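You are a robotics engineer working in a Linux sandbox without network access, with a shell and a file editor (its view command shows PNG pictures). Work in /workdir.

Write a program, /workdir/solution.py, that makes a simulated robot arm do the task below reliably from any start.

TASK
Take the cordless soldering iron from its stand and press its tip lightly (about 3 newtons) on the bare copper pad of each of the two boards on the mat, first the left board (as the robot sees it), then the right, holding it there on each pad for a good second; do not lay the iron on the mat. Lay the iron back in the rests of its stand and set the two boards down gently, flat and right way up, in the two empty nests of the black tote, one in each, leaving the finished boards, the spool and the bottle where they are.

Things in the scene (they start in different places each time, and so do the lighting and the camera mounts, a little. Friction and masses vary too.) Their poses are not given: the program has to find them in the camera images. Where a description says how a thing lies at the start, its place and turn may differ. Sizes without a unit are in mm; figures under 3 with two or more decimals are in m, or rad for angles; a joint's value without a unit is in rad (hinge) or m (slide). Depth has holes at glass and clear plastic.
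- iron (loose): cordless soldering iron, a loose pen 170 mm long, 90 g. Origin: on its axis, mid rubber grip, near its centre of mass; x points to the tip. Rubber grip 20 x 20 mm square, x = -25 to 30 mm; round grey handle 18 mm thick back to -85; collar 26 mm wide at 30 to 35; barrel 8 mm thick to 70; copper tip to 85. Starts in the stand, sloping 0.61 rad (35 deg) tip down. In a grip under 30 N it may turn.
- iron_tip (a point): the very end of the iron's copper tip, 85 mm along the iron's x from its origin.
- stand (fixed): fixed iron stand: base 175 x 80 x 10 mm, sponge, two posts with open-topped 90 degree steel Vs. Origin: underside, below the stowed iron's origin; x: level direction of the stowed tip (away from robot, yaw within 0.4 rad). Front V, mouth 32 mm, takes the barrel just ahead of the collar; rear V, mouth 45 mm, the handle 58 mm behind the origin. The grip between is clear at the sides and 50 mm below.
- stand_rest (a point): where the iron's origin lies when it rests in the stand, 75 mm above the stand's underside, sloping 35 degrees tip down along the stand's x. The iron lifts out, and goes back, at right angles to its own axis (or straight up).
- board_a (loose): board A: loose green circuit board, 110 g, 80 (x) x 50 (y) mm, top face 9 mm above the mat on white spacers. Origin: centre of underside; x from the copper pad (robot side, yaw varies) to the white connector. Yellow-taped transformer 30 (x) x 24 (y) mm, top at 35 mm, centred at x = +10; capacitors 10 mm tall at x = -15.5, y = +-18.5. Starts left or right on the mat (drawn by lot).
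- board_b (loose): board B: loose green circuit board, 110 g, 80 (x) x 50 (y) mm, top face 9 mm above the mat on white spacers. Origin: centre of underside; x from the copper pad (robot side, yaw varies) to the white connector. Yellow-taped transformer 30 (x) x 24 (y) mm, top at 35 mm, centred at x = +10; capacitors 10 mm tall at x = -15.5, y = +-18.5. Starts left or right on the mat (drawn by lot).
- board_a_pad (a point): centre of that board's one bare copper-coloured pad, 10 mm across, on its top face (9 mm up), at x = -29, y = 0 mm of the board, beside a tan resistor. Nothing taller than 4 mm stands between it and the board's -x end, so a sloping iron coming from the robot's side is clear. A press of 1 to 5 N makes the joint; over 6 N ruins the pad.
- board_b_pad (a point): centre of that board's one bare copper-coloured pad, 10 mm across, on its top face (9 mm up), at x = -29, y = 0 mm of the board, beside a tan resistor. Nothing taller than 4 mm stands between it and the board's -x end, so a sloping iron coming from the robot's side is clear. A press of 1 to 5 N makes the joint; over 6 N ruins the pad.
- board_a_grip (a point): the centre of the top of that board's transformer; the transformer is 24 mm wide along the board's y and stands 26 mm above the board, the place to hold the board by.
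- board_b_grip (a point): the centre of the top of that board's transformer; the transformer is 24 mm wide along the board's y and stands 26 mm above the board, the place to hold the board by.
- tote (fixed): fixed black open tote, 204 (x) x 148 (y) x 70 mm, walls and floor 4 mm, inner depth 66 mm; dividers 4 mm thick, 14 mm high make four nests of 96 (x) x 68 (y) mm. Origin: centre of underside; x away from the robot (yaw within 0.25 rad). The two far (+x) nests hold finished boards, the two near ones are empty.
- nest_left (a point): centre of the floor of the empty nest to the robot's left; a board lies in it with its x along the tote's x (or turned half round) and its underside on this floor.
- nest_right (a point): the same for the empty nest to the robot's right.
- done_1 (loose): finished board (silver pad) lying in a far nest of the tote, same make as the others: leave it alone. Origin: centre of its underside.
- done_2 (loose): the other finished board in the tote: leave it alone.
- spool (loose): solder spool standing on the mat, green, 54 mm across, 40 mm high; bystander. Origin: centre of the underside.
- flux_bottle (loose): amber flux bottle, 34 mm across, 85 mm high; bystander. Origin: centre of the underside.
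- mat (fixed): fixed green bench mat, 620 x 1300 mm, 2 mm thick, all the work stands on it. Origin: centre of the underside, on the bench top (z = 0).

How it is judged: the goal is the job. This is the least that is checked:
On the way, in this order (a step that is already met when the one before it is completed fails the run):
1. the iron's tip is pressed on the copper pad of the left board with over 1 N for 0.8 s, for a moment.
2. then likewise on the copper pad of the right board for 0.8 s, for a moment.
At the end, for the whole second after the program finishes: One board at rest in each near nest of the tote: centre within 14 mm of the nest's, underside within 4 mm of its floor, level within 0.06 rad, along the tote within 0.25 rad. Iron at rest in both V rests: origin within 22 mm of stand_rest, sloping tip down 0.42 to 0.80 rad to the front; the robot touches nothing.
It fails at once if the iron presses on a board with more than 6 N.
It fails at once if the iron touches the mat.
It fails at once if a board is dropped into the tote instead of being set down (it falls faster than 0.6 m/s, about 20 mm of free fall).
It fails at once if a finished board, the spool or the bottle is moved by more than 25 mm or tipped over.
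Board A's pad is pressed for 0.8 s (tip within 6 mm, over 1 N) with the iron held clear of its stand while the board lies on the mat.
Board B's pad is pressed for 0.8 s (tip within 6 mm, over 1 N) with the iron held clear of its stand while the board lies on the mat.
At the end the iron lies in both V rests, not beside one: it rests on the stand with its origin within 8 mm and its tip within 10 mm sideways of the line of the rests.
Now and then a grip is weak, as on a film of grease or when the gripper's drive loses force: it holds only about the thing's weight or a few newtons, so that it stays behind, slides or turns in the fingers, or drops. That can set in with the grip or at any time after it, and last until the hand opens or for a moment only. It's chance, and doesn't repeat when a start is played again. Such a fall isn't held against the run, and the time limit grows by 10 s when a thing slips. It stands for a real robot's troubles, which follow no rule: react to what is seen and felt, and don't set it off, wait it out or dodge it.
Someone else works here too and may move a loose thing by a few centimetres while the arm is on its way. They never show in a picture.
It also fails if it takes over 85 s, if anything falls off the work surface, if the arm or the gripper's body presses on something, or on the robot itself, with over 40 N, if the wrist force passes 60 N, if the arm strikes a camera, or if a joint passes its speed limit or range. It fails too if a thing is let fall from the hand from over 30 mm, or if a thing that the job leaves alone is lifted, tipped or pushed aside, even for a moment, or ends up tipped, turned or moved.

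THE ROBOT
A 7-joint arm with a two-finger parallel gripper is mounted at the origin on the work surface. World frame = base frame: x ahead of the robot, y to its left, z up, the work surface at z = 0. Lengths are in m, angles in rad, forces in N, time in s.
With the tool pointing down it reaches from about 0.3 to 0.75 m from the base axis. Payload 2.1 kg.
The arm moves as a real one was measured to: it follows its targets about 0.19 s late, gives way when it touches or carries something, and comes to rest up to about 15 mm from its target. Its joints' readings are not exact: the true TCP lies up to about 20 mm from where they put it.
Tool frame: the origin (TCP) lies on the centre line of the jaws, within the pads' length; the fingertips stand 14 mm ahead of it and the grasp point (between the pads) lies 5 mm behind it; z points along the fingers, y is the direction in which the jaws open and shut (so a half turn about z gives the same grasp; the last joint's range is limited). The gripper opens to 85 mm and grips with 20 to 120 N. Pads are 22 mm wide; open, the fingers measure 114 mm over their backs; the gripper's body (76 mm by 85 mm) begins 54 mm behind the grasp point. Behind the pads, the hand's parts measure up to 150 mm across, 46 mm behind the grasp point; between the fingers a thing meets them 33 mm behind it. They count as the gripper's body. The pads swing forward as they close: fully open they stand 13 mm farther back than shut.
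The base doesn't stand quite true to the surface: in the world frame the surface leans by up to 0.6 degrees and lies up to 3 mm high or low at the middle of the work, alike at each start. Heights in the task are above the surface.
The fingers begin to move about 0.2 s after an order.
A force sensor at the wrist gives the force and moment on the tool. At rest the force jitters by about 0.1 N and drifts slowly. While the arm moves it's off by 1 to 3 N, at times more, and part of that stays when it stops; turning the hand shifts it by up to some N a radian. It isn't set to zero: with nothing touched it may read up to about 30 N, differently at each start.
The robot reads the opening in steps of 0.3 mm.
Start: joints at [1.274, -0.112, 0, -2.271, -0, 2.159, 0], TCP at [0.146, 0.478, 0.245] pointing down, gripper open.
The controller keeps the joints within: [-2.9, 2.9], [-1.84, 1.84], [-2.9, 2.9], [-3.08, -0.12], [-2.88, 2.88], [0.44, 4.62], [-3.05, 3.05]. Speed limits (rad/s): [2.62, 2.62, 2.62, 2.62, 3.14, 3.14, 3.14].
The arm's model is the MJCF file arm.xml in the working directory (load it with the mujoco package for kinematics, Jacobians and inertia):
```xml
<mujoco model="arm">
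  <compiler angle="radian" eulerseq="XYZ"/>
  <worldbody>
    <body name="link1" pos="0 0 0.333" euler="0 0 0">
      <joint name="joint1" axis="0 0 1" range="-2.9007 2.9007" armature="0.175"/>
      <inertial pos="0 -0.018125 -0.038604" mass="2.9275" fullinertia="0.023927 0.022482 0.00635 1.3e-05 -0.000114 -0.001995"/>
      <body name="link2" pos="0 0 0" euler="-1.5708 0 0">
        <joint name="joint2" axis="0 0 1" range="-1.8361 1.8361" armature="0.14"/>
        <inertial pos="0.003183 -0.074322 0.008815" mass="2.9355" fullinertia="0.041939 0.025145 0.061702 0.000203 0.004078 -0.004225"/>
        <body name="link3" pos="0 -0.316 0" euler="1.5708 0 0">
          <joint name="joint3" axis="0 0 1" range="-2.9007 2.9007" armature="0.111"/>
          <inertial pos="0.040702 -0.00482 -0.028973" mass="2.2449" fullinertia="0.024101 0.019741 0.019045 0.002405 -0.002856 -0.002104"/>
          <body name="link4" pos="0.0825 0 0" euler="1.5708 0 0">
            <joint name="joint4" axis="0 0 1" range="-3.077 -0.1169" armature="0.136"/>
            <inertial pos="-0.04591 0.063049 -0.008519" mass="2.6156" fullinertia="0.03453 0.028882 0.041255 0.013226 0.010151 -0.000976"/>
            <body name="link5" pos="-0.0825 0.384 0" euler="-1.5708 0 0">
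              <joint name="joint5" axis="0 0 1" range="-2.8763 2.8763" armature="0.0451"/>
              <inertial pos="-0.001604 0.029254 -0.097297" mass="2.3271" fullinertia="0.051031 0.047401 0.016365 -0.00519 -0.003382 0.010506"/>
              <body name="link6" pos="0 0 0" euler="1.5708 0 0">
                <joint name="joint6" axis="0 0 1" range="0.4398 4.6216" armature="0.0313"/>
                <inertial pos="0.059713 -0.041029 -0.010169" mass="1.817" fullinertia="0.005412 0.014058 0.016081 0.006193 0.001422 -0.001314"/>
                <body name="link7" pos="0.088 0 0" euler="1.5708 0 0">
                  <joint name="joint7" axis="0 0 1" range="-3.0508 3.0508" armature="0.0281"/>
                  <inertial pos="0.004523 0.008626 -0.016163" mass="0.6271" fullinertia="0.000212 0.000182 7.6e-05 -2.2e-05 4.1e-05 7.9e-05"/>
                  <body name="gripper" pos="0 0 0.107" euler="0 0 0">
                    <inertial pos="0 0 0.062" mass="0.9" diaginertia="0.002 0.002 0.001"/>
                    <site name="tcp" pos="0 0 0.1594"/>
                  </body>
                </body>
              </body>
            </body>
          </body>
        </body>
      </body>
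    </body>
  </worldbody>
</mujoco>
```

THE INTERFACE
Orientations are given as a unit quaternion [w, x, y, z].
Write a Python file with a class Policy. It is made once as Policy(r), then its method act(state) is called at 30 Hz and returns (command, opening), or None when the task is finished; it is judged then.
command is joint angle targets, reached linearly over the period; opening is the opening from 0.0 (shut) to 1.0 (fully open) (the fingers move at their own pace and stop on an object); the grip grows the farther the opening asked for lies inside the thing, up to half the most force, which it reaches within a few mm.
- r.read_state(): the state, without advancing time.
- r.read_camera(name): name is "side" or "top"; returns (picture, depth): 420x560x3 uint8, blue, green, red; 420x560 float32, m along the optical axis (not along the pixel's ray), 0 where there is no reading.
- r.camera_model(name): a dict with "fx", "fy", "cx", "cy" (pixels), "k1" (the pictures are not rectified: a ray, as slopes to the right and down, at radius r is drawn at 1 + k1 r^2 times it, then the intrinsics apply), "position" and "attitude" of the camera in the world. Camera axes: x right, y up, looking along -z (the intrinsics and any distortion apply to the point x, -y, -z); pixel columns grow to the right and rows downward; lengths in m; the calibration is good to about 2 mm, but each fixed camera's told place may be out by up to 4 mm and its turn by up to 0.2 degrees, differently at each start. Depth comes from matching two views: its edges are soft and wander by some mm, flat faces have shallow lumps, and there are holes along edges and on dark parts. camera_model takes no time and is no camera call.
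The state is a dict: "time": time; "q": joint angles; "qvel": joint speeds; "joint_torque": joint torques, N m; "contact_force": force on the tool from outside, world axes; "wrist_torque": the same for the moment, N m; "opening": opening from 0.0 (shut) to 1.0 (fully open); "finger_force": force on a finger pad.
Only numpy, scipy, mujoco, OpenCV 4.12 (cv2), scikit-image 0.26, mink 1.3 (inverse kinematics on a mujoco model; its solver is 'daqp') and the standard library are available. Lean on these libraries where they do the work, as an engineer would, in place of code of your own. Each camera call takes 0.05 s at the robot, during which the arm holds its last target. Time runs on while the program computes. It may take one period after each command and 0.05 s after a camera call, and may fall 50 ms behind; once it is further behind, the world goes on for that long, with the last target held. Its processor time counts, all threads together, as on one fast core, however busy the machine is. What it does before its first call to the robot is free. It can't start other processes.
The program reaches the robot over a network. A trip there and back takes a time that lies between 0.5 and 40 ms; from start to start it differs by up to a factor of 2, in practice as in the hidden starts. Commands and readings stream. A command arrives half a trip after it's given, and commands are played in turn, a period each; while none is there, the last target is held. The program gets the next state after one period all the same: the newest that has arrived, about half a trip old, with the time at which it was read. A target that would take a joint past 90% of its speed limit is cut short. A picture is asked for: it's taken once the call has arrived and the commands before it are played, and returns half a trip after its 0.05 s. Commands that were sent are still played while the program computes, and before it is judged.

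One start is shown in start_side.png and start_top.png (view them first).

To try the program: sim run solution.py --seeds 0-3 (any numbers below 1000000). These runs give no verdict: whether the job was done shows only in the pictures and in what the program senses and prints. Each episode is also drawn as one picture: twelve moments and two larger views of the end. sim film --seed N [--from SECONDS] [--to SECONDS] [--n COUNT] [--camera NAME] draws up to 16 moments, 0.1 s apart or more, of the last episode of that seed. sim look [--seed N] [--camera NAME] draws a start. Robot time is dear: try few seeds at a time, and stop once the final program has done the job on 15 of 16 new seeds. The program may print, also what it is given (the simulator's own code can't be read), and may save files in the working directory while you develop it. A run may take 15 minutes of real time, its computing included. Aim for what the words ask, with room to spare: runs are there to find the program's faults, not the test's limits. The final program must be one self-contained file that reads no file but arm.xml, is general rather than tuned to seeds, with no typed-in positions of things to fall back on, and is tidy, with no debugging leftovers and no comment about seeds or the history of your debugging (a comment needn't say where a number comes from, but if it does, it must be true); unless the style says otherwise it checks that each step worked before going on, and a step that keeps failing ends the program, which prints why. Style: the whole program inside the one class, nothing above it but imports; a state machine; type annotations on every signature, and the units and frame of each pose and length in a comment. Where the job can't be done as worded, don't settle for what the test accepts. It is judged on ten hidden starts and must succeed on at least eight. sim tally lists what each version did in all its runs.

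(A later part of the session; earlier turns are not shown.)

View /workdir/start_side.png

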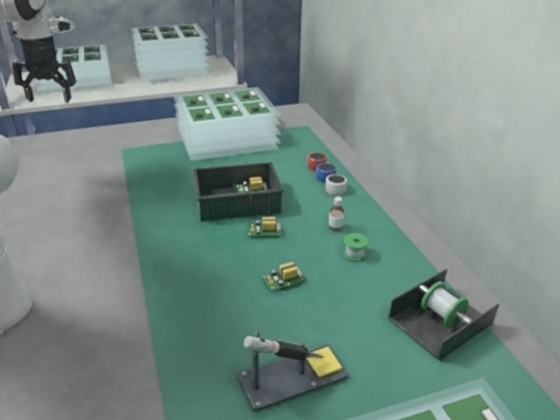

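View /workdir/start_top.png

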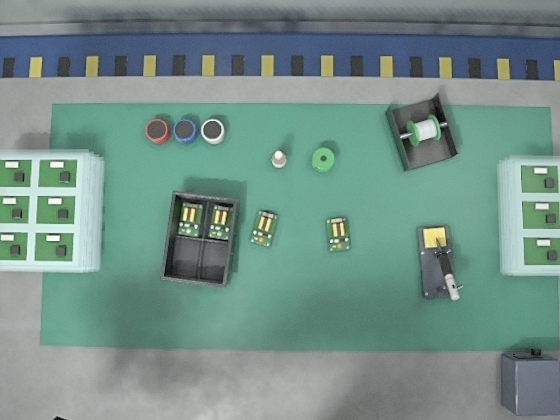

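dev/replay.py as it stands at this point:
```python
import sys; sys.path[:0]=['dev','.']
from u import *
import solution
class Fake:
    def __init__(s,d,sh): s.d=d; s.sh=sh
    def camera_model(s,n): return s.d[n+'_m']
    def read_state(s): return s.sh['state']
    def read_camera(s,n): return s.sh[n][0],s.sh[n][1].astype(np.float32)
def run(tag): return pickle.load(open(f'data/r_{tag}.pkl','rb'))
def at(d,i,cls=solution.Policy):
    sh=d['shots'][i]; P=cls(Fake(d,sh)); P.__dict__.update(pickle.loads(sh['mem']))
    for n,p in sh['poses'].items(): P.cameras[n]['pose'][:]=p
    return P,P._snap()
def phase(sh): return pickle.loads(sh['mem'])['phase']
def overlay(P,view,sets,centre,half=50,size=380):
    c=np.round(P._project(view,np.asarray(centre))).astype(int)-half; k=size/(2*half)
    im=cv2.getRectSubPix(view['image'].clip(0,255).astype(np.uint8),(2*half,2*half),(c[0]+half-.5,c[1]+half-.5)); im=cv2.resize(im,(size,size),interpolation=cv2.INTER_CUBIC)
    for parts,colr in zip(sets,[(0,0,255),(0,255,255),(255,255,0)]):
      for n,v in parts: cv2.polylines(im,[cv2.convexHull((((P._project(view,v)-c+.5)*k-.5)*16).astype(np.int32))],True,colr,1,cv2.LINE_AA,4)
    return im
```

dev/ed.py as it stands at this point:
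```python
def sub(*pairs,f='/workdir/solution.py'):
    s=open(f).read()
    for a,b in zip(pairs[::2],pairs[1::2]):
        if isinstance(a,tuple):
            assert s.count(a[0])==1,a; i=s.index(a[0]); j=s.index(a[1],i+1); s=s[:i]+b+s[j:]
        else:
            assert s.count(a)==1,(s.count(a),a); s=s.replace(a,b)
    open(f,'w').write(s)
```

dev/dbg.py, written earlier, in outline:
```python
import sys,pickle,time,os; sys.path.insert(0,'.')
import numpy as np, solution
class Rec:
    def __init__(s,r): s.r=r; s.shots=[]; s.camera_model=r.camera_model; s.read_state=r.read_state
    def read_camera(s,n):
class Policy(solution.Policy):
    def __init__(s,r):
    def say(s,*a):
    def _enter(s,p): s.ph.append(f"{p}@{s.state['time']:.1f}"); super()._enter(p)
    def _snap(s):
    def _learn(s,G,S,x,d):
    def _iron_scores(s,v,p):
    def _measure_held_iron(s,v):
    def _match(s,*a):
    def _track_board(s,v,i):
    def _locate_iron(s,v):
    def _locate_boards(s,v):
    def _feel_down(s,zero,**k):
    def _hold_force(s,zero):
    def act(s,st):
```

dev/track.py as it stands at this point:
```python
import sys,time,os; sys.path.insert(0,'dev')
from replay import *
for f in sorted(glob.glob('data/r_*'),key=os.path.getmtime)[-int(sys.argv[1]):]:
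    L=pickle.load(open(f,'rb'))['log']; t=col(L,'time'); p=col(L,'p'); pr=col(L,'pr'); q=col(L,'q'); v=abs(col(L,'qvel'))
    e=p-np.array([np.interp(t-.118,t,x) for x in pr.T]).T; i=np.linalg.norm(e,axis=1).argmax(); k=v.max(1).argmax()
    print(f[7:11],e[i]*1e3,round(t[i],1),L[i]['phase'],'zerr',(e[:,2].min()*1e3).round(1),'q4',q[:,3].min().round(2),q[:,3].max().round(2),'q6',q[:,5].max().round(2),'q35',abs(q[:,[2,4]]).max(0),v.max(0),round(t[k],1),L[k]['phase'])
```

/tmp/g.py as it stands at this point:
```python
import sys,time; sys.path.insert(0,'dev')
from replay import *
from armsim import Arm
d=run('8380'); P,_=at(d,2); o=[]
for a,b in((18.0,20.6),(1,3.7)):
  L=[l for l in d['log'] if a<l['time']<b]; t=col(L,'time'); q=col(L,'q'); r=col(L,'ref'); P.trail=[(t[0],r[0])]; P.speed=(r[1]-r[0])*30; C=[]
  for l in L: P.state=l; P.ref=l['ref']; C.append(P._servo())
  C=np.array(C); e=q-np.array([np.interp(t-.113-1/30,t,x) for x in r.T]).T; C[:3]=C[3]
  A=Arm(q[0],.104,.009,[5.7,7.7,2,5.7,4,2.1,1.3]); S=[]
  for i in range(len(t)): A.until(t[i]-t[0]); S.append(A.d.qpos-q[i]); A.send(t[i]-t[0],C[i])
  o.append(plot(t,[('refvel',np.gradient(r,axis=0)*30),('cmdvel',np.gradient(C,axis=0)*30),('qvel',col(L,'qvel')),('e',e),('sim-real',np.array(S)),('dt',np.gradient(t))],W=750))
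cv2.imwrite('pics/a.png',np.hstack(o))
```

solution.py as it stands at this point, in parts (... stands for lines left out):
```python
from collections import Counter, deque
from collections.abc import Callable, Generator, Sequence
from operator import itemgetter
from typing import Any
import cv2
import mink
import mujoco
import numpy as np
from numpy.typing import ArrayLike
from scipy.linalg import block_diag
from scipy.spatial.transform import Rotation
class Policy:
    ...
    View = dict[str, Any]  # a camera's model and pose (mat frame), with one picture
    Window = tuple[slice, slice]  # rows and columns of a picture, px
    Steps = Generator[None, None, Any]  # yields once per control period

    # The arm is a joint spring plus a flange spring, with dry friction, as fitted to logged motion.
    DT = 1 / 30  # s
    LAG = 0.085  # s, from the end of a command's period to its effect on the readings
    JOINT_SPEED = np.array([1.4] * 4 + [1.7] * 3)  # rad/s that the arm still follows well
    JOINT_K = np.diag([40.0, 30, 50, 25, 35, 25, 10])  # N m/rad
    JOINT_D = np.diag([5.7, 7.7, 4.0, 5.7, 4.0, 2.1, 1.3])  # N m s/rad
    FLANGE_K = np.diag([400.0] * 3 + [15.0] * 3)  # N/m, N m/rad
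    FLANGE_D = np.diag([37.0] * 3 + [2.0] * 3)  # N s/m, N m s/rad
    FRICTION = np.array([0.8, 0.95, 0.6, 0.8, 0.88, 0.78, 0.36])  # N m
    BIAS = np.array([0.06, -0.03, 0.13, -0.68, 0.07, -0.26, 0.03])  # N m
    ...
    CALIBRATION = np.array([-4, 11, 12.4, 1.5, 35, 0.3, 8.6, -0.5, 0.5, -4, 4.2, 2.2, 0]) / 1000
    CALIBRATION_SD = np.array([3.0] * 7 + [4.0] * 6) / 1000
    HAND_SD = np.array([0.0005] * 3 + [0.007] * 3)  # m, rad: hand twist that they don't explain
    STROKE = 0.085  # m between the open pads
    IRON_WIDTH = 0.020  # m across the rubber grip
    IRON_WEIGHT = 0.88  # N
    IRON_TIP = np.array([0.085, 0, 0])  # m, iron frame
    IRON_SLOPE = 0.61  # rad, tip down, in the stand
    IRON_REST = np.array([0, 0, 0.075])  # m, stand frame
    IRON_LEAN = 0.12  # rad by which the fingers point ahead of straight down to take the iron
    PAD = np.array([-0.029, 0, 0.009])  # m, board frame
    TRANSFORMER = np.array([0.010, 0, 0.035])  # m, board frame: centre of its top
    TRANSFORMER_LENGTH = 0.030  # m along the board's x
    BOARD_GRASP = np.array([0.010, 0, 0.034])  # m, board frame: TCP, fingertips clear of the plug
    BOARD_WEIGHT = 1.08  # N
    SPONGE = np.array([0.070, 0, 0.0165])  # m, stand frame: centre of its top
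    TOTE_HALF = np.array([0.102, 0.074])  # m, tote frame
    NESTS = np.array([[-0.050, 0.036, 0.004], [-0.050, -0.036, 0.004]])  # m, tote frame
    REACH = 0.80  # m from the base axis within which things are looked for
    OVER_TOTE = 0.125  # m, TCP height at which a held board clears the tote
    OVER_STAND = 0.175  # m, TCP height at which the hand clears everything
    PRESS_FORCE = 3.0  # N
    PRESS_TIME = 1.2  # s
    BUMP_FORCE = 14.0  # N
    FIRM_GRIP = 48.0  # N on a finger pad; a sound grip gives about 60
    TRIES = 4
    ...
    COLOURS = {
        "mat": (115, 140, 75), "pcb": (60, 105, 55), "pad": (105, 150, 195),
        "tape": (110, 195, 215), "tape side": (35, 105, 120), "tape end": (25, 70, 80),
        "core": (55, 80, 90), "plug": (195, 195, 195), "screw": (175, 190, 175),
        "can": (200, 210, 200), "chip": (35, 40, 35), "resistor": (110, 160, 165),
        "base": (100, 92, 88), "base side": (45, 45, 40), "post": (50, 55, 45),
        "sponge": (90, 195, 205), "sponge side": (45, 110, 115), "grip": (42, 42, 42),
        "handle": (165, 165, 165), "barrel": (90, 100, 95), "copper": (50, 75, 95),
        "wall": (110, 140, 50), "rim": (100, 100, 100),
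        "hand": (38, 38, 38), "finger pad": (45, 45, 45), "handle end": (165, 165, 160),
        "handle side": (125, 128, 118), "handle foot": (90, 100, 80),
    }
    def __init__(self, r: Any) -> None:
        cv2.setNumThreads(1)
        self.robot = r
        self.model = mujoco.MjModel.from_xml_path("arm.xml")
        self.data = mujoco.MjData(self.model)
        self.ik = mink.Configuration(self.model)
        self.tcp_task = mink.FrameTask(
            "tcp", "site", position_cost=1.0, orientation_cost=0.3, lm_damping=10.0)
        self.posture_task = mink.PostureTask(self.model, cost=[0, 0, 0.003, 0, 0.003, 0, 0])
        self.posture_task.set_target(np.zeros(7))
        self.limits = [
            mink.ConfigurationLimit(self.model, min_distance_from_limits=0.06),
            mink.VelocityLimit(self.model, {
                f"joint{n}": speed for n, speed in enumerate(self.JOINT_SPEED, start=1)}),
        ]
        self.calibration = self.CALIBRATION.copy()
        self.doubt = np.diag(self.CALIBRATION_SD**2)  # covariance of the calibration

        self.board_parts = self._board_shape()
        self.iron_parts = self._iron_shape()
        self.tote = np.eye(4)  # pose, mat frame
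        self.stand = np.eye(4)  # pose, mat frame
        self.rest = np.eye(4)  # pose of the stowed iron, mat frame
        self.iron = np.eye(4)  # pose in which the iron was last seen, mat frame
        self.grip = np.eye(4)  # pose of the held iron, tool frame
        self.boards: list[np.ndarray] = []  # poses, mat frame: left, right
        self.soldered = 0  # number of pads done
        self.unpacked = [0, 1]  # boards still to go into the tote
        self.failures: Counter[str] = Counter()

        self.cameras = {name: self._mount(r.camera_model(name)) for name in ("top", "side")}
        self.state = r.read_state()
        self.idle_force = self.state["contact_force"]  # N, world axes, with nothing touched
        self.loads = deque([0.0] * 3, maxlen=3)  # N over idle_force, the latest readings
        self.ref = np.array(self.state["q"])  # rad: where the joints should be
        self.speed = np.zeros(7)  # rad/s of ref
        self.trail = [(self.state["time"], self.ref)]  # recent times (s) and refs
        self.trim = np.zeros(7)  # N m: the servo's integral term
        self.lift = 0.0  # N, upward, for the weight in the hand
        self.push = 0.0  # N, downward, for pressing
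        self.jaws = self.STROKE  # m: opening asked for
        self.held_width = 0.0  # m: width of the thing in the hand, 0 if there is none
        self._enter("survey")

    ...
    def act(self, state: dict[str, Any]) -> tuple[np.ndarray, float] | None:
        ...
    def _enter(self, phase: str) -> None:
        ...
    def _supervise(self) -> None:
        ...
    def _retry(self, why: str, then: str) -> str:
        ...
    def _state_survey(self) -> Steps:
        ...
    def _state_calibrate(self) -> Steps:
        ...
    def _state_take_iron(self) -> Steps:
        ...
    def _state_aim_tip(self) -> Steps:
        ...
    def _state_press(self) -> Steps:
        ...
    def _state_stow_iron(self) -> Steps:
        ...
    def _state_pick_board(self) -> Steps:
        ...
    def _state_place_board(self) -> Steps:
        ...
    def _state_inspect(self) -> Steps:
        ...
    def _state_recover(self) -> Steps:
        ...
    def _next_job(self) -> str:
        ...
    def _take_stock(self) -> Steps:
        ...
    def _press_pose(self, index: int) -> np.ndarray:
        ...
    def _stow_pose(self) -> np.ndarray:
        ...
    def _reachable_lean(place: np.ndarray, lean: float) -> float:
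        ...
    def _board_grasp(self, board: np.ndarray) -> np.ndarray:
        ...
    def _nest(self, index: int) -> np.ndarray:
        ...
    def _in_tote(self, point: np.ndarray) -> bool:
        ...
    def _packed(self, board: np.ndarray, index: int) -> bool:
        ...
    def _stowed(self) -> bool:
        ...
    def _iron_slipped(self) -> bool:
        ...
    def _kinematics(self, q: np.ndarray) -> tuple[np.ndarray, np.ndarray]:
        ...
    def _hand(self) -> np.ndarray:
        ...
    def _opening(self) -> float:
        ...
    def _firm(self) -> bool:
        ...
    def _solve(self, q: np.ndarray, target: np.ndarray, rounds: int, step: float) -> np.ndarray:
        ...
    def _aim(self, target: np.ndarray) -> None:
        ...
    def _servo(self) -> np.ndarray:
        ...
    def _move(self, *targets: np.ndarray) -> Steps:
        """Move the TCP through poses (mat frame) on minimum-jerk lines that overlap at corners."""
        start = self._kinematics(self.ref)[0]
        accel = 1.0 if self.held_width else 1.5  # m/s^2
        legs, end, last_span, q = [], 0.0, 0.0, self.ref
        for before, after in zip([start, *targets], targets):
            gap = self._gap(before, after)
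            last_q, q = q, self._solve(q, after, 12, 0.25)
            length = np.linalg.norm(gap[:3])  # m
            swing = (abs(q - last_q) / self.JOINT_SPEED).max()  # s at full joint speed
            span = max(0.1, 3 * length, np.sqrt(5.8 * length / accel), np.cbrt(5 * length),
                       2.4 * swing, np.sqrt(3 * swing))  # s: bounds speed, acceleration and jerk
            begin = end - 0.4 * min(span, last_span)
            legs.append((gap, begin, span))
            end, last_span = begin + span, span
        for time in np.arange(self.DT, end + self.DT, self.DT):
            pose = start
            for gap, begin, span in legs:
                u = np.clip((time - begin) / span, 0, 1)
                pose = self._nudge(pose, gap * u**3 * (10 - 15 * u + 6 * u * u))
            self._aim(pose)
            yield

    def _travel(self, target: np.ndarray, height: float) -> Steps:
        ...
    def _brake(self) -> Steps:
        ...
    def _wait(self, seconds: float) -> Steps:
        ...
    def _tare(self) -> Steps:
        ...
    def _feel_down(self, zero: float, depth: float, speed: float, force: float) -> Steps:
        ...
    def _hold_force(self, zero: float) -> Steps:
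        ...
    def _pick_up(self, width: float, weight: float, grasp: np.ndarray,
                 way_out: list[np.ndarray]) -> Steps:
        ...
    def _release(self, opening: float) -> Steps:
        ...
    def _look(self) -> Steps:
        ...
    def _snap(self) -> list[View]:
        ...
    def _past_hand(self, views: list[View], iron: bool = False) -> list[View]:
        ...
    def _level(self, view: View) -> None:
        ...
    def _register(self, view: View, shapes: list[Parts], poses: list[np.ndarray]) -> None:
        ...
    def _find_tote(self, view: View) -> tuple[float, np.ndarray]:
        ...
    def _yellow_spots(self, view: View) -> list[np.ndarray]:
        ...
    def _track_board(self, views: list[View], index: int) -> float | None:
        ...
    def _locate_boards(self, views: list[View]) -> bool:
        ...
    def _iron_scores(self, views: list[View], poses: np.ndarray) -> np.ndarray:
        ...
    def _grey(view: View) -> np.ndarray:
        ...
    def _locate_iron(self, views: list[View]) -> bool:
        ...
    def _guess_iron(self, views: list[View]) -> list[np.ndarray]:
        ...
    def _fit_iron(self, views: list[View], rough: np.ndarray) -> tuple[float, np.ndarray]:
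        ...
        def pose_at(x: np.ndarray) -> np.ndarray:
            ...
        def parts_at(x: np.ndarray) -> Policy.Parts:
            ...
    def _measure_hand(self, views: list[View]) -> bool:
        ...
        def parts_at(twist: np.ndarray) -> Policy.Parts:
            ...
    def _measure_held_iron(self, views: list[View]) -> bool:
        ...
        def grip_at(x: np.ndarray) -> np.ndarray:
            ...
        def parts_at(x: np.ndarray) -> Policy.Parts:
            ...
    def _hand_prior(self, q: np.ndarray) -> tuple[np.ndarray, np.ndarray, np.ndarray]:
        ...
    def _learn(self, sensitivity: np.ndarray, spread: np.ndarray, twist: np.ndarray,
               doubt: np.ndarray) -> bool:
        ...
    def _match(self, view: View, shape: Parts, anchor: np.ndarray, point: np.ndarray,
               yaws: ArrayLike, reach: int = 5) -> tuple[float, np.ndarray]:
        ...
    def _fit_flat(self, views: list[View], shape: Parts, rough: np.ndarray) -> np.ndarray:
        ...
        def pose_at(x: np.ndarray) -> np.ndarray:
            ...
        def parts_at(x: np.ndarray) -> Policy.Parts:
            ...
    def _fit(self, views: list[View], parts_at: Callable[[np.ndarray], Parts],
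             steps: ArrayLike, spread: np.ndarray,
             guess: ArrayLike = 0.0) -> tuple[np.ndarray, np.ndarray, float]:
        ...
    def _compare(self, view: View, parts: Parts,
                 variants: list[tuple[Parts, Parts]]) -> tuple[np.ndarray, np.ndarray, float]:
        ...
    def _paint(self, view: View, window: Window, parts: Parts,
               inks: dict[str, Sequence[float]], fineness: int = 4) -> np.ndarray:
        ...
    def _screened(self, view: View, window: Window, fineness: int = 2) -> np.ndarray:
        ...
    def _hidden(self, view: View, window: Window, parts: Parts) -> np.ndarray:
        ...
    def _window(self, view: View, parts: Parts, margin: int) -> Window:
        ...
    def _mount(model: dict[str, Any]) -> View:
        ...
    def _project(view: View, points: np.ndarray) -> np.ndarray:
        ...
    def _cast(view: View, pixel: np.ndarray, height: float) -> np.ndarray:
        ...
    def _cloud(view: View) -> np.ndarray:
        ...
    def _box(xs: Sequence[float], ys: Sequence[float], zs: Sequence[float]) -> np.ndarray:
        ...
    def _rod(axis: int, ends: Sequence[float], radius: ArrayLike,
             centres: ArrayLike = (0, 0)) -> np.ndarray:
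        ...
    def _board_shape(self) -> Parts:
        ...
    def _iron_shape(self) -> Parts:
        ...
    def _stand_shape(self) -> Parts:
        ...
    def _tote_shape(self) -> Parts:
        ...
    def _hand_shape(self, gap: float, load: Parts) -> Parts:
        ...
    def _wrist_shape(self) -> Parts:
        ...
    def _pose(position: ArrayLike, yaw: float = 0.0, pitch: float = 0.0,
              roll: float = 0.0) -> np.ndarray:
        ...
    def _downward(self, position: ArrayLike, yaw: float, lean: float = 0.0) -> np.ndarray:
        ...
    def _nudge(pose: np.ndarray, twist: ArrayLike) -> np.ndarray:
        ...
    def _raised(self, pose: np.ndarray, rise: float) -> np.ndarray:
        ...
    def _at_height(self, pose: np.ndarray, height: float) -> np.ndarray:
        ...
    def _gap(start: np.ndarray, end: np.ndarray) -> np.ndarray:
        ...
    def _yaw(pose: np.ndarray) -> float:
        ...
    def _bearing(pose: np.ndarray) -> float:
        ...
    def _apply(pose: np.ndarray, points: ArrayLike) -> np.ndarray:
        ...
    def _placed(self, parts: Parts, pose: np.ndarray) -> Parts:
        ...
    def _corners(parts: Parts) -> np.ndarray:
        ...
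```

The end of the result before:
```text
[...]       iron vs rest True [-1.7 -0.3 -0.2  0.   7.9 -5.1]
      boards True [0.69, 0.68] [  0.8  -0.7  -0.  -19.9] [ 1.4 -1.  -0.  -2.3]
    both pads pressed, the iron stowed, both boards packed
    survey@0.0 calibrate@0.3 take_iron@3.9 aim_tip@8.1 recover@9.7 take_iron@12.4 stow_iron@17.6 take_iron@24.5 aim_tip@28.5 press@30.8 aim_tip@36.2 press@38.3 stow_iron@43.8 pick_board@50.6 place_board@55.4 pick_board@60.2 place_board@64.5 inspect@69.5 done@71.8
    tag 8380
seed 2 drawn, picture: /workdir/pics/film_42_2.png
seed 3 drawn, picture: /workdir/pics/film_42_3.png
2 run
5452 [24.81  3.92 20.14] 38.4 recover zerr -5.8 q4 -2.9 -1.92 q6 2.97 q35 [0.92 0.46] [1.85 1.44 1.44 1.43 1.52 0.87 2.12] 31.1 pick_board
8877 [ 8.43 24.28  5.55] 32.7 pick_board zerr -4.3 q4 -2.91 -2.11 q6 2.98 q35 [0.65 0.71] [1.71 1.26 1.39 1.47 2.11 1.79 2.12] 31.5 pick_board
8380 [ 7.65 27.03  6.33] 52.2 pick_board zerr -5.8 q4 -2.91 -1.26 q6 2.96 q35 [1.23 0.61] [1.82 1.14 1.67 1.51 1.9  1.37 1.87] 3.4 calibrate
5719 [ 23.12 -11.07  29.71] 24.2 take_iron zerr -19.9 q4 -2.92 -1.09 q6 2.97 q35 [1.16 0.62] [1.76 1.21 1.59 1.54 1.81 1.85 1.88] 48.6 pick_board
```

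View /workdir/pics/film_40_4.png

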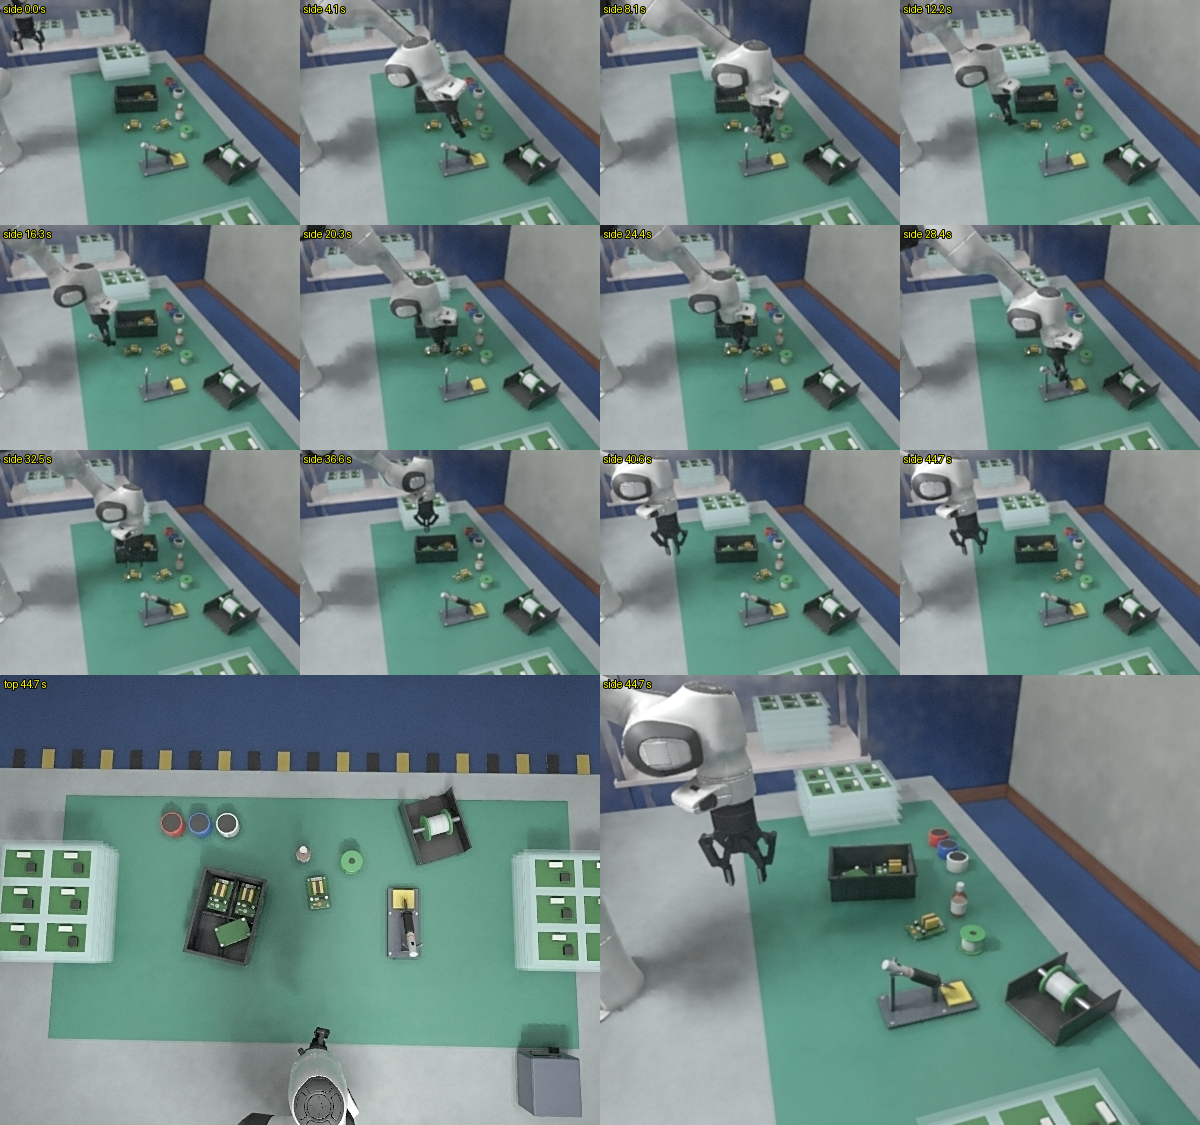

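```bash
cd /workdir; cat > /tmp/g2.py <<'E'
import sys,time; sys.path.insert(0,'dev')
from replay import *
import mink
R=[run(t) for t in('8380','5719','1425','9589')]
for c3,c5,lm in((.003,.003,10),(.01,.005,1),(.02,.008,1),(.02,.015,1)):
  print(c3,c5,lm)
  for d in R:
    P,_=at(d,2); P.posture_task.set_cost([0,0,c3,0,c5,0,0]); P.tcp_task.lm_damping=lm; r=col(d['log'],'ref'); P.ref=r[0]; Q=[];E=[]
    for q in r:
      T=P._kinematics(q)[0]; P._aim(T); Q.append(P.ref); E.append(P._gap(T,P._kinematics(P.ref)[0]))
    Q=np.array(Q); print('  ',abs(Q[:,[2,4,5]]).max(0),abs(np.diff(Q,axis=0)).max(0)*30,np.abs(E).max(0)*1e3)
o=[]
for d,a,b in((R[0],50.6,53.2),(R[1],23.5,25.2)):
  L=[l for l in d['log'] if a<l['time']<b]; t=col(L,'time'); q=col(L,'q'); r=col(L,'ref')
  o.append(plot(t,[('refvel',np.gradient(r,axis=0)*30),('qvel',col(L,'qvel')),('e',q-np.array([np.interp(t-.118,t,x) for x in r.T]).T),('dt',np.gradient(t))],W=750))
cv2.imwrite('pics/a.png',np.hstack(o))
E
python /tmp/g2.py
```

View /workdir/pics/a.png

```text
0.003 0.003 10
   [1.11 0.57 2.95] [1.4  1.09 1.28 1.4  1.7  1.36 1.7 ] [ 2.89  3.66  2.69 23.64  7.82 17.62]
   [1.05 0.56 2.97] [1.4  1.07 1.3  1.4  1.7  1.7  1.7 ] [ 3.75  6.56  4.5  40.26 13.47 30.93]
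   [1.24 0.61 2.97] [1.4  1.4  1.37 1.33 1.7  0.9  1.7 ] [ 9.93 12.82 10.39 97.63 23.1  72.07]
   [1.21 0.59 2.85] [1.4  1.4  1.37 1.36 1.7  0.9  1.7 ] [15.12 10.79 12.46 75.61 25.01 54.91]
0.01 0.005 1
   [0.72 0.5  2.95] [1.4  1.17 1.29 1.4  1.23 1.4  1.7 ] [ 3.23  5.02  3.34 33.17  8.45 25.13]
   [0.73 0.54 2.98] [1.4  1.11 1.29 1.4  1.21 1.7  1.7 ] [ 3.86  7.89  4.98 49.2  15.35 38.2 ]
   [0.39 0.37 2.97] [1.4  1.4  0.97 1.33 1.26 0.95 1.7 ] [ 3.66 13.16  2.37 94.07 21.86 72.  ]
   [0.97 0.36 2.85] [1.4  1.4  1.4  1.37 1.25 0.93 1.7 ] [11.9  12.06 10.75 86.48 18.84 64.65]
0.02 0.008 1
   [0.67 0.49 2.95] [1.4  1.18 1.21 1.4  1.38 1.4  1.7 ] [ 3.41  5.82  3.93 40.37 10.92 31.01]
   [0.69 0.53 2.98] [1.4  1.12 1.28 1.4  1.15 1.7  1.7 ] [ 3.79  8.53  5.48 55.19 18.01 43.31]
   [0.36 0.31 2.97] [1.4  1.4  0.92 1.33 1.28 0.94 1.7 ] [ 3.17 10.96  3.96 79.15 15.09 61.8 ]
   [0.86 0.29 2.85] [1.4  1.4  1.4  1.37 1.24 0.93 1.7 ] [11.08 11.97 10.39 88.52 17.18 66.86]
0.02 0.015 1
   [0.66 0.49 2.95] [1.4  1.18 1.21 1.4  1.33 1.39 1.7 ] [ 3.37  6.05  3.93 41.44 11.08 32.44]
   [0.68 0.52 2.99] [1.4  1.12 1.4  1.4  1.14 1.7  1.7 ] [ 3.7   8.72  5.47 55.89 18.22 44.62]
   [0.36 0.29 2.97] [1.4  1.4  0.93 1.33 1.23 0.93 1.7 ] [ 3.17 10.99  3.95 79.05 15.07 62.01]
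   [0.85 0.28 2.85] [1.4  1.4  1.4  1.37 1.2  0.93 1.7 ] [11.   12.01 10.32 88.37 17.06 67.16]
```

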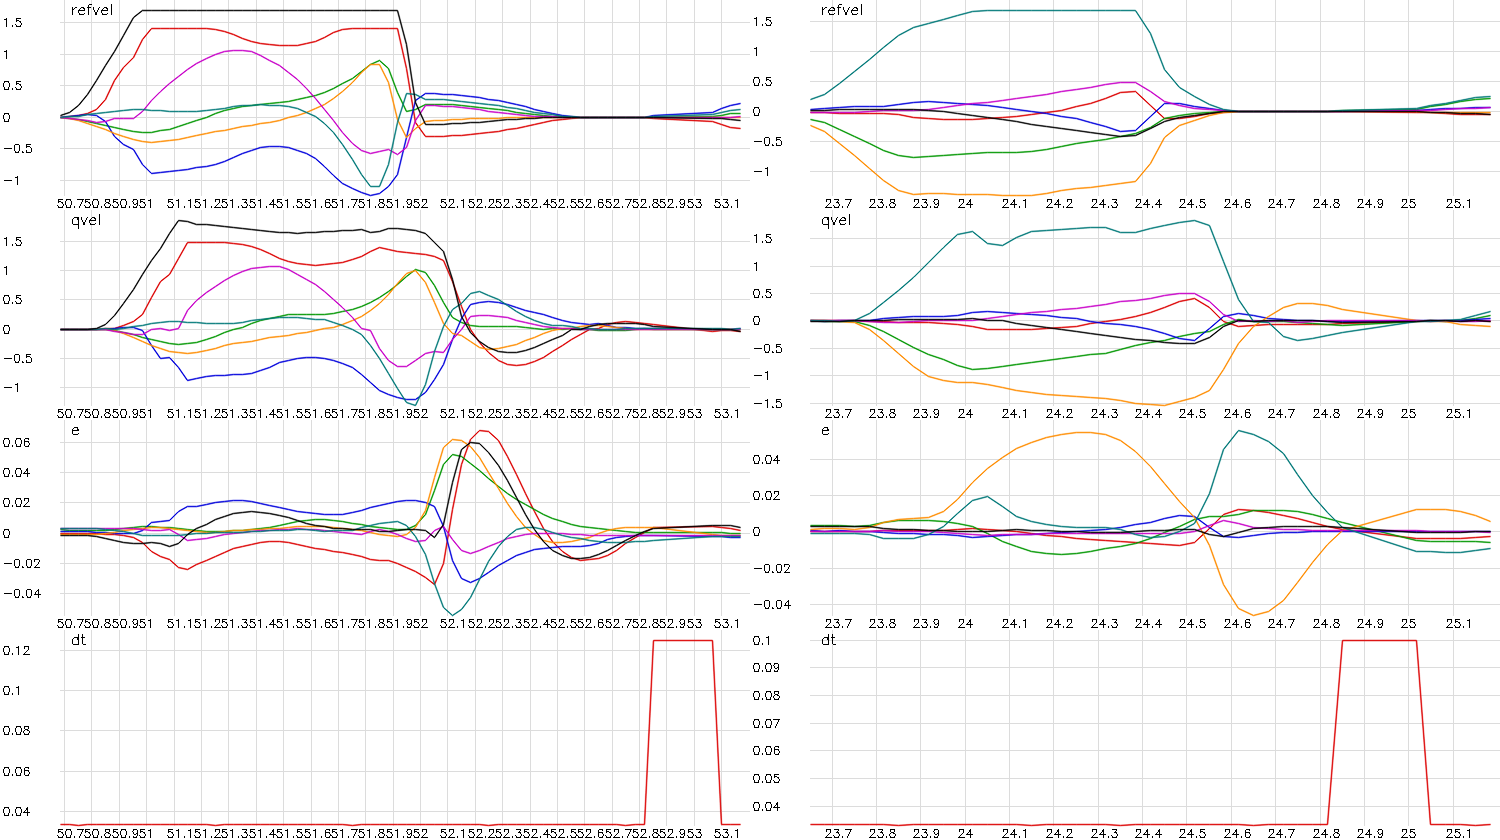

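```bash
cd /workdir; python - <<'E'
import sys; sys.path.insert(0,'dev')
from ed import sub
sub("lm_damping=10.0","lm_damping=0.5","[0, 0, 0.003, 0, 0.003, 0, 0]","[0, 0, 0.02, 0, 0.01, 0, 0]",
("            last_q, q = q, self._solve","            span = max("),'''            path = [q]
            for share in np.arange(1, 7) / 6:
                path.append(self._solve(path[-1], self._nudge(before, gap * share), 2, 1.0))
            q = path[-1]
            length = np.linalg.norm(gap[:3])  # m
            swing = 6 * (abs(np.diff(path, axis=0)) / self.JOINT_SPEED).max()  # s at full speed
''',"2.4 * swing","2.0 * swing","[1.4] * 4 + [1.7] * 3","[1.3] * 4 + [1.9] * 3")
E
cat > dev/quiet.py <<'E'
import sys; sys.path.insert(0,'dev')
import dbg
class Policy(dbg.Policy):
    V=False
E
sim run dev/quiet.py --seeds 10-17 | grep -v drawn; python dev/track.py 8
```

```text
seed 10: ran (55.45 s, 1.88 s of it while the program computed)
  peaks (forces smoothed over 0.04 s; joint_speed as a share of its limit): {'wrist_N': 4.84, 'joint_speed': 0.56}
  printed:
      MISS [-0.6 -0.4  0.1] ok=True max 3.1 last-s mean 2.9 t>1N 1.6
      MISS [-0.1  0.  -0.1] ok=True max 3.1 last-s mean 2.8 t>1N 1.6
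      iron vs rest True [ 0.5 -0.7  1.   0.  11.  -0.3]
      iron vs rest True [-0.2 -0.7  0.2  0.   3.  -0.2]
      boards True [0.69, 0.73] [ 0.4 -0.7 -0.   8.2] [ 0.5 -1.4 -0.  13.5]
    both pads pressed, the iron stowed, both boards packed
    survey@0.1 calibrate@0.4 take_iron@4.9 aim_tip@9.0 press@11.6 aim_tip@17.2 press@19.2 stow_iron@24.9 pick_board@31.3 place_board@36.8 pick_board@41.7 place_board@46.2 inspect@51.3 done@53.8
    tag 5308
seed 11: ran (56.25 s, 2.42 s of it while the program computed)
  peaks (forces smoothed over 0.04 s; joint_speed as a share of its limit): {'wrist_N': 4.68, 'joint_speed': 0.54}
  printed:
      MISS [-0.2  0.3  0.3] ok=True max 3.0 last-s mean 2.8 t>1N 1.7
      MISS [ 0.5 -0.2 -0.4] ok=True max 3.1 last-s mean 2.9 t>1N 1.6
      iron vs rest True [ 0.5 -0.5 -0.3 -0.   9.6  0.8]
      iron vs rest True [ 0.4 -0.5 -0.2  0.   9.7 -0. ]
      boards True [0.59, 0.69] [ 0.3 -0.1 -0.  -2. ] [-0.1 -1.2 -0.  17.5]
    both pads pressed, the iron stowed, both boards packed
    survey@0.1 calibrate@0.4 take_iron@5.5 aim_tip@9.6 press@12.1 aim_tip@17.7 press@19.9 stow_iron@25.6 pick_board@32.0 place_board@37.7 pick_board@42.5 place_board@47.0 inspect@52.0 done@54.5
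    tag 9277
seed 12: ran (55.53 s, 2.01 s of it while the program computed)
  peaks (forces smoothed over 0.04 s; joint_speed as a share of its limit): {'wrist_N': 4.57, 'joint_speed': 0.55}
  printed:
      MISS [-0.9 -0.5  0.8] ok=True max 3.0 last-s mean 2.8 t>1N 1.7
      MISS [-0.5  0.5  1.7] ok=True max 3.0 last-s mean 2.8 t>1N 1.9
      iron vs rest True [-0.7  0.3 -0.3  0.  13.3 -6.2]
      iron vs rest True [-1.  -0.  -0.1  0.   9.3 -2.8]
      boards True [0.62, 0.75] [ 2.2 -0.4 -0.   4.8] [  1.5  -0.5  -0.  -12.6]
    both pads pressed, the iron stowed, both boards packed
    survey@0.1 calibrate@0.4 take_iron@4.5 aim_tip@8.7 press@11.3 aim_tip@16.7 press@18.8 stow_iron@24.4 pick_board@31.4 place_board@36.9 pick_board@41.8 place_board@46.4 inspect@51.3 done@53.8
    tag 4721
seed 13: ran (60.86 s, 2.15 s of it while the program computed)
  peaks (forces smoothed over 0.04 s; joint_speed as a share of its limit): {'wrist_N': 4.74, 'joint_speed': 0.54}; upsets: ['board_a was moved 32 mm at 2.8 s']
  printed:
      MISS [-0.8 -0.6  0.5] ok=True max 3.1 last-s mean 2.9 t>1N 1.7
      MISS [-0.2  0.2  0.6] ok=True max 3.0 last-s mean 2.8 t>1N 1.8
      iron vs rest True [-0.7 -1.3  0.7 -0.1 17.7 11.3]
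    36.2 s, pick_board: the grip feels weak; gripping anew
    37.7 s, pick_board: the grip feels weak; gripping anew
    49.0 s, pick_board: the grip feels weak; gripping anew
      iron vs rest True [-0.7 -0.4  0.1  0.   7.2 -5.3]
      boards True [0.58, 0.7] [-0.9 -1.7 -0.  -6.7] [-1.  -3.4 -0.   1.6]
    both pads pressed, the iron stowed, both boards packed
    survey@0.1 calibrate@0.4 take_iron@4.6 aim_tip@8.8 press@11.1 aim_tip@16.7 press@18.9 stow_iron@24.4 pick_board@31.0 place_board@40.1 pick_board@45.0 place_board@51.3 inspect@56.4 done@59.1
    tag 1790
seed 14: ran (58.63 s, 2.2 s of it while the program computed)
  peaks (forces smoothed over 0.04 s; joint_speed as a share of its limit): {'wrist_N': 5.04, 'joint_speed': 0.55}
  printed:
    7.6 s, take_iron: the grip feels weak; gripping anew
      MISS [-0.8 -0.3  2.8] ok=True max 3.1 last-s mean 2.8 t>1N 1.7
      MISS [-0.7  0.5  2.5] ok=True max 3.0 last-s mean 2.7 t>1N 1.8
      iron vs rest True [-1.1 -0.6  0.7 -0.1 22.7  7.7]
      iron vs rest True [-1.6 -0.1  0.1  0.   6.6 -3.4]
      boards True [0.74, 0.65] [ 2.1  0.9 -0.   0.6] [ 1.9 -1.  -0.  13. ]
    both pads pressed, the iron stowed, both boards packed
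    survey@0.0 calibrate@0.3 take_iron@4.4 aim_tip@10.2 press@12.7 aim_tip@18.0 press@20.3 stow_iron@25.7 pick_board@32.6 place_board@38.5 pick_board@43.5 place_board@48.7 inspect@53.8 done@56.9
    tag 2878
seed 15: ran (78.65 s, 3.02 s of it while the program computed)
  peaks (forces smoothed over 0.04 s; joint_speed as a share of its limit): {'wrist_N': 6.36, 'joint_speed': 0.56}
  printed:
    13.9 s, press (0 soldered, 0 packed): the grip went weak; retrying
    15.7 s, aim_tip (0 soldered, 0 packed): the iron does not sit well in the fingers; retrying
      iron vs rest True [ 0.3  0.4 -0.7  0.  10.2 -4.6]
    25.3 s, take_iron: the grip feels weak; gripping anew
    27.3 s, take_iron: the grip feels weak; gripping anew
      MISS [-0.1 -0.4  0.7] ok=True max 3.0 last-s mean 2.7 t>1N 1.8
      MISS [ 1.  -0.2  1.7] ok=True max 3.2 last-s mean 2.9 t>1N 1.6
      iron vs rest True [ 0.3  0.5 -0.7  0.   9.3 -5.1]
      iron vs rest True [-0.6  0.2 -0.4  0.   8.6 -2.9]
      boards True [0.62, 0.71] [ -0.7  -1.5  -0.  -13.8] [-0.5 -1.8 -0.  -1.8]
    both pads pressed, the iron stowed, both boards packed
    survey@0.0 calibrate@0.3 take_iron@4.6 aim_tip@8.8 press@11.2 aim_tip@13.9 stow_iron@15.7 take_iron@22.7 aim_tip@30.2 press@32.6 aim_tip@38.5 press@40.8 stow_iron@46.4 pick_board@53.0 place_board@58.7 pick_board@63.8 place_board@68.7 inspect@73.9 done@76.9
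    tag 1805
seed 16: ran (57.53 s, 2.21 s of it while the program computed)
  peaks (forces smoothed over 0.04 s; joint_speed as a share of its limit): {'wrist_N': 4.52, 'joint_speed': 0.53}; upsets: ['board_a was moved 20 mm at 2.9 s']
  printed:
    7.6 s, take_iron: the grip feels weak; gripping anew
      MISS [-1.3 -0.4 -0.7] ok=True max 3.0 last-s mean 2.8 t>1N 1.7
      MISS [-0.6  0.5 -1.4] ok=True max 3.0 last-s mean 2.8 t>1N 1.6
      iron vs rest True [ -0.5   0.8  -0.1   0.    7.9 -11.7]
      iron vs rest True [-0.8 -0.   0.1 -0.  10.8  0.8]
      boards True [0.59, 0.69] [ 1.4  0.6 -0.   3.9] [ 1.   0.7 -0.  -7.3]
    both pads pressed, the iron stowed, both boards packed
    survey@0.1 calibrate@0.4 take_iron@4.6 aim_tip@10.2 press@12.6 aim_tip@18.3 press@20.5 stow_iron@26.5 pick_board@32.9 place_board@38.6 pick_board@43.6 place_board@48.1 inspect@53.2 done@55.8
    tag 2288
seed 17: ran (68.32 s, 2.92 s of it while the program computed)
  peaks (forces smoothed over 0.04 s; joint_speed as a share of its limit): {'wrist_N': 24.11, 'joint_speed': 0.56}
  printed:
      MISS [-0.7  0.  -1. ] ok=True max 3.1 last-s mean 2.8 t>1N 1.9
      MISS [-0.4 -0.2 -0.5] ok=True max 3.1 last-s mean 2.9 t>1N 1.7
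      iron vs rest True [-1.7 -1.8  0.9 -0.1 16.9 17.5]
    48.2 s, pick_board: the grip feels weak; gripping anew
    48.4 s, pick_board (2 soldered, 1 packed): the load slipped out of the hand; retrying
      iron vs rest True [-0.4 -0.7  0.2  0.   4.9 -1.6]
      boards True [0.64, 0.8] [ -1.9  -1.7  -0.  -11.7] [   7.7 -273.2   -4.  -184.8]
    56.1 s, pick_board: the grip feels weak; gripping anew
      iron vs rest True [-0.4 -0.7  0.2  0.   5.1 -2. ]
      boards True [0.64, 0.67] [ -1.9  -1.7  -0.  -13.6] [-1.3 -2.9 -0.   6.4]
    both pads pressed, the iron stowed, both boards packed
    survey@0.0 calibrate@0.4 take_iron@4.7 aim_tip@9.1 press@11.6 aim_tip@17.5 press@19.6 stow_iron@25.6 pick_board@32.2 place_board@38.9 pick_board@43.9 recover@48.4 pick_board@51.4 place_board@59.3 inspect@64.0 done@66.5
    tag 9838
8 run
4721 [ 3.24 -5.2   0.09] 42.7 pick_board zerr -5.1 q4 -2.9 -1.92 q6 2.91 q35 [0.24 0.23] [1.39 1.05 0.51 0.99 0.97 0.91 1.73] 32.7 pick_board
5308 [-2.09  0.09 -4.38] 17.5 aim_tip zerr -4.5 q4 -2.96 -1.97 q6 2.95 q35 [0.23 0.27] [1.39 1.07 0.52 0.99 1.05 1.   1.76] 32.6 pick_board
9277 [ 4.23 -9.35 -0.35] 43.3 pick_board zerr -4.9 q4 -3.01 -1.91 q6 2.99 q35 [0.23 0.29] [1.39 1.02 0.53 0.97 1.07 0.93 1.69] 33.2 pick_board
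1790 [0.79 5.11 0.91] 9.7 aim_tip zerr -4.5 q4 -2.91 -1.83 q6 2.92 q35 [0.24 0.24] [1.38 0.98 0.51 0.97 0.98 0.98 1.71] 32.5 pick_board
2878 [ 4.11 -4.69  1.33] 2.2 calibrate zerr -5.4 q4 -2.91 -1.74 q6 2.94 q35 [0.24 0.24] [1.4  0.89 0.51 0.99 0.96 0.95 1.73] 34.0 pick_board
2288 [ 4.59 -8.37 -0.12] 44.4 pick_board zerr -6.3 q4 -2.89 -1.85 q6 2.99 q35 [0.24 0.24] [1.37 0.99 0.5  0.98 0.97 0.99 1.67] 34.2 pick_board
1805 [-3.9   4.8  -0.66] 4.4 take_iron zerr -4.2 q4 -2.9 -1.67 q6 2.93 q35 [0.24 0.25] [1.4  0.91 0.51 0.94 0.98 0.98 1.77] 54.3 pick_board
9838 [-7.58  8.79 -0.59] 4.6 take_iron zerr -4.6 q4 -2.93 -1.95 q6 2.91 q35 [0.24 0.25] [1.39 1.04 0.51 0.99 0.99 0.85 1.75] 34.0 pick_board
```

```bash
cd /workdir; cat > /tmp/g.py <<'E'
import sys; sys.path.insert(0,'dev')
from replay import *
L=[l for l in run('9838')['log'] if 47.9<l['time']<49.0]
for l in L: print(round(l['time'],2),l['phase'],np.r_[l['p'][2]*1e3,l['pr'][2]*1e3,l['opening']*85,l['finger_force']],l['contact_force']-L[0]['contact_force'])
E
python /tmp/g.py
```

```text
47.93 pick_board [62.77 90.2  28.25 61.68] [0. 0. 0.]
47.97 pick_board [70.53 97.17 28.25 61.68] [ 0.66  0.04 -0.81]
48.0 pick_board [ 78.62 103.61  28.25  61.69] [0.68 0.25 0.6 ]
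48.03 pick_board [ 86.85 109.36  28.25  61.69] [ 0.01 -0.56  0.24]
48.07 pick_board [ 94.81 114.26  28.25  61.69] [ 0.79 -0.11  1.21]
48.1 pick_board [102.35 118.23  28.25  61.7 ] [0.71 0.05 1.59]
48.13 pick_board [109.08 121.22  28.25  61.7 ] [ 0.64 -0.63  2.4 ]
48.17 pick_board [114.83 123.26  28.25  61.7 ] [ 0.34 -0.25  2.43]
48.2 pick_board [119.43 124.68  29.27  20.97] [0.58 0.64 2.5 ]
48.23 pick_board [122.79 125.67  29.61  12.52] [ 0.83 -0.08  2.08]
48.27 pick_board [124.91 126.37  29.61  10.45] [ 0.18 -0.49  1.89]
48.3 pick_board [125.88 126.86  29.61   9.94] [0.3  0.05 2.27]
48.33 pick_board [126.03 127.2   29.61   8.69] [0.21 0.2  1.47]
48.37 pick_board [125.95 127.44  29.61   5.21] [0.34 0.12 0.98]
48.4 pick_board [125.94 127.38  26.21   0.  ] [ 0.25 -0.08  1.9 ]
48.43 recover [125.98 127.33  20.76   0.  ] [0.47 0.05 1.78]
48.47 recover [126.03 127.07  15.32   0.  ] [ 0.39 -0.09  1.68]
48.5 recover [126.08 126.64  10.21   0.  ] [ 0.25 -0.09  1.98]
48.53 recover [126.1  126.24   4.77   0.  ] [ 0.4  -0.03  1.81]
48.57 recover [126.11 126.01   0.68   0.  ] [0.38 0.14 1.69]
48.6 recover [126.08 125.98   0.     0.  ] [0.61 0.06 2.09]
48.63 recover [125.89 125.98   0.     0.  ] [ 0.49 -0.05  1.95]
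48.67 recover [125.7  125.98   1.36   0.  ] [ 0.56 -0.15  1.88]
48.7 recover [125.61 125.98   5.79   0.  ] [ 0.42 -0.21  1.36]
48.73 recover [125.7  125.98  10.89   0.  ] [ 0.54 -0.07  1.82]
48.77 recover [125.75 125.98  15.66   0.  ] [ 0.63 -0.19  2.1 ]
48.8 recover [125.75 125.98  20.76   0.  ] [ 0.43 -0.33  1.68]
48.83 recover [125.76 125.98  25.53   0.  ] [ 0.45 -0.08  1.94]
48.87 recover [125.74 125.98  30.64   0.  ] [ 0.49 -0.28  1.88]
48.9 recover [125.73 125.98  32.68   0.  ] [ 0.47 -0.26  1.69]
48.93 recover [125.75 125.98  32.68   0.  ] [ 0.55 -0.34  1.96]
48.97 recover [125.74 126.05  32.68   0.  ] [ 0.39 -0.23  1.7 ]
```

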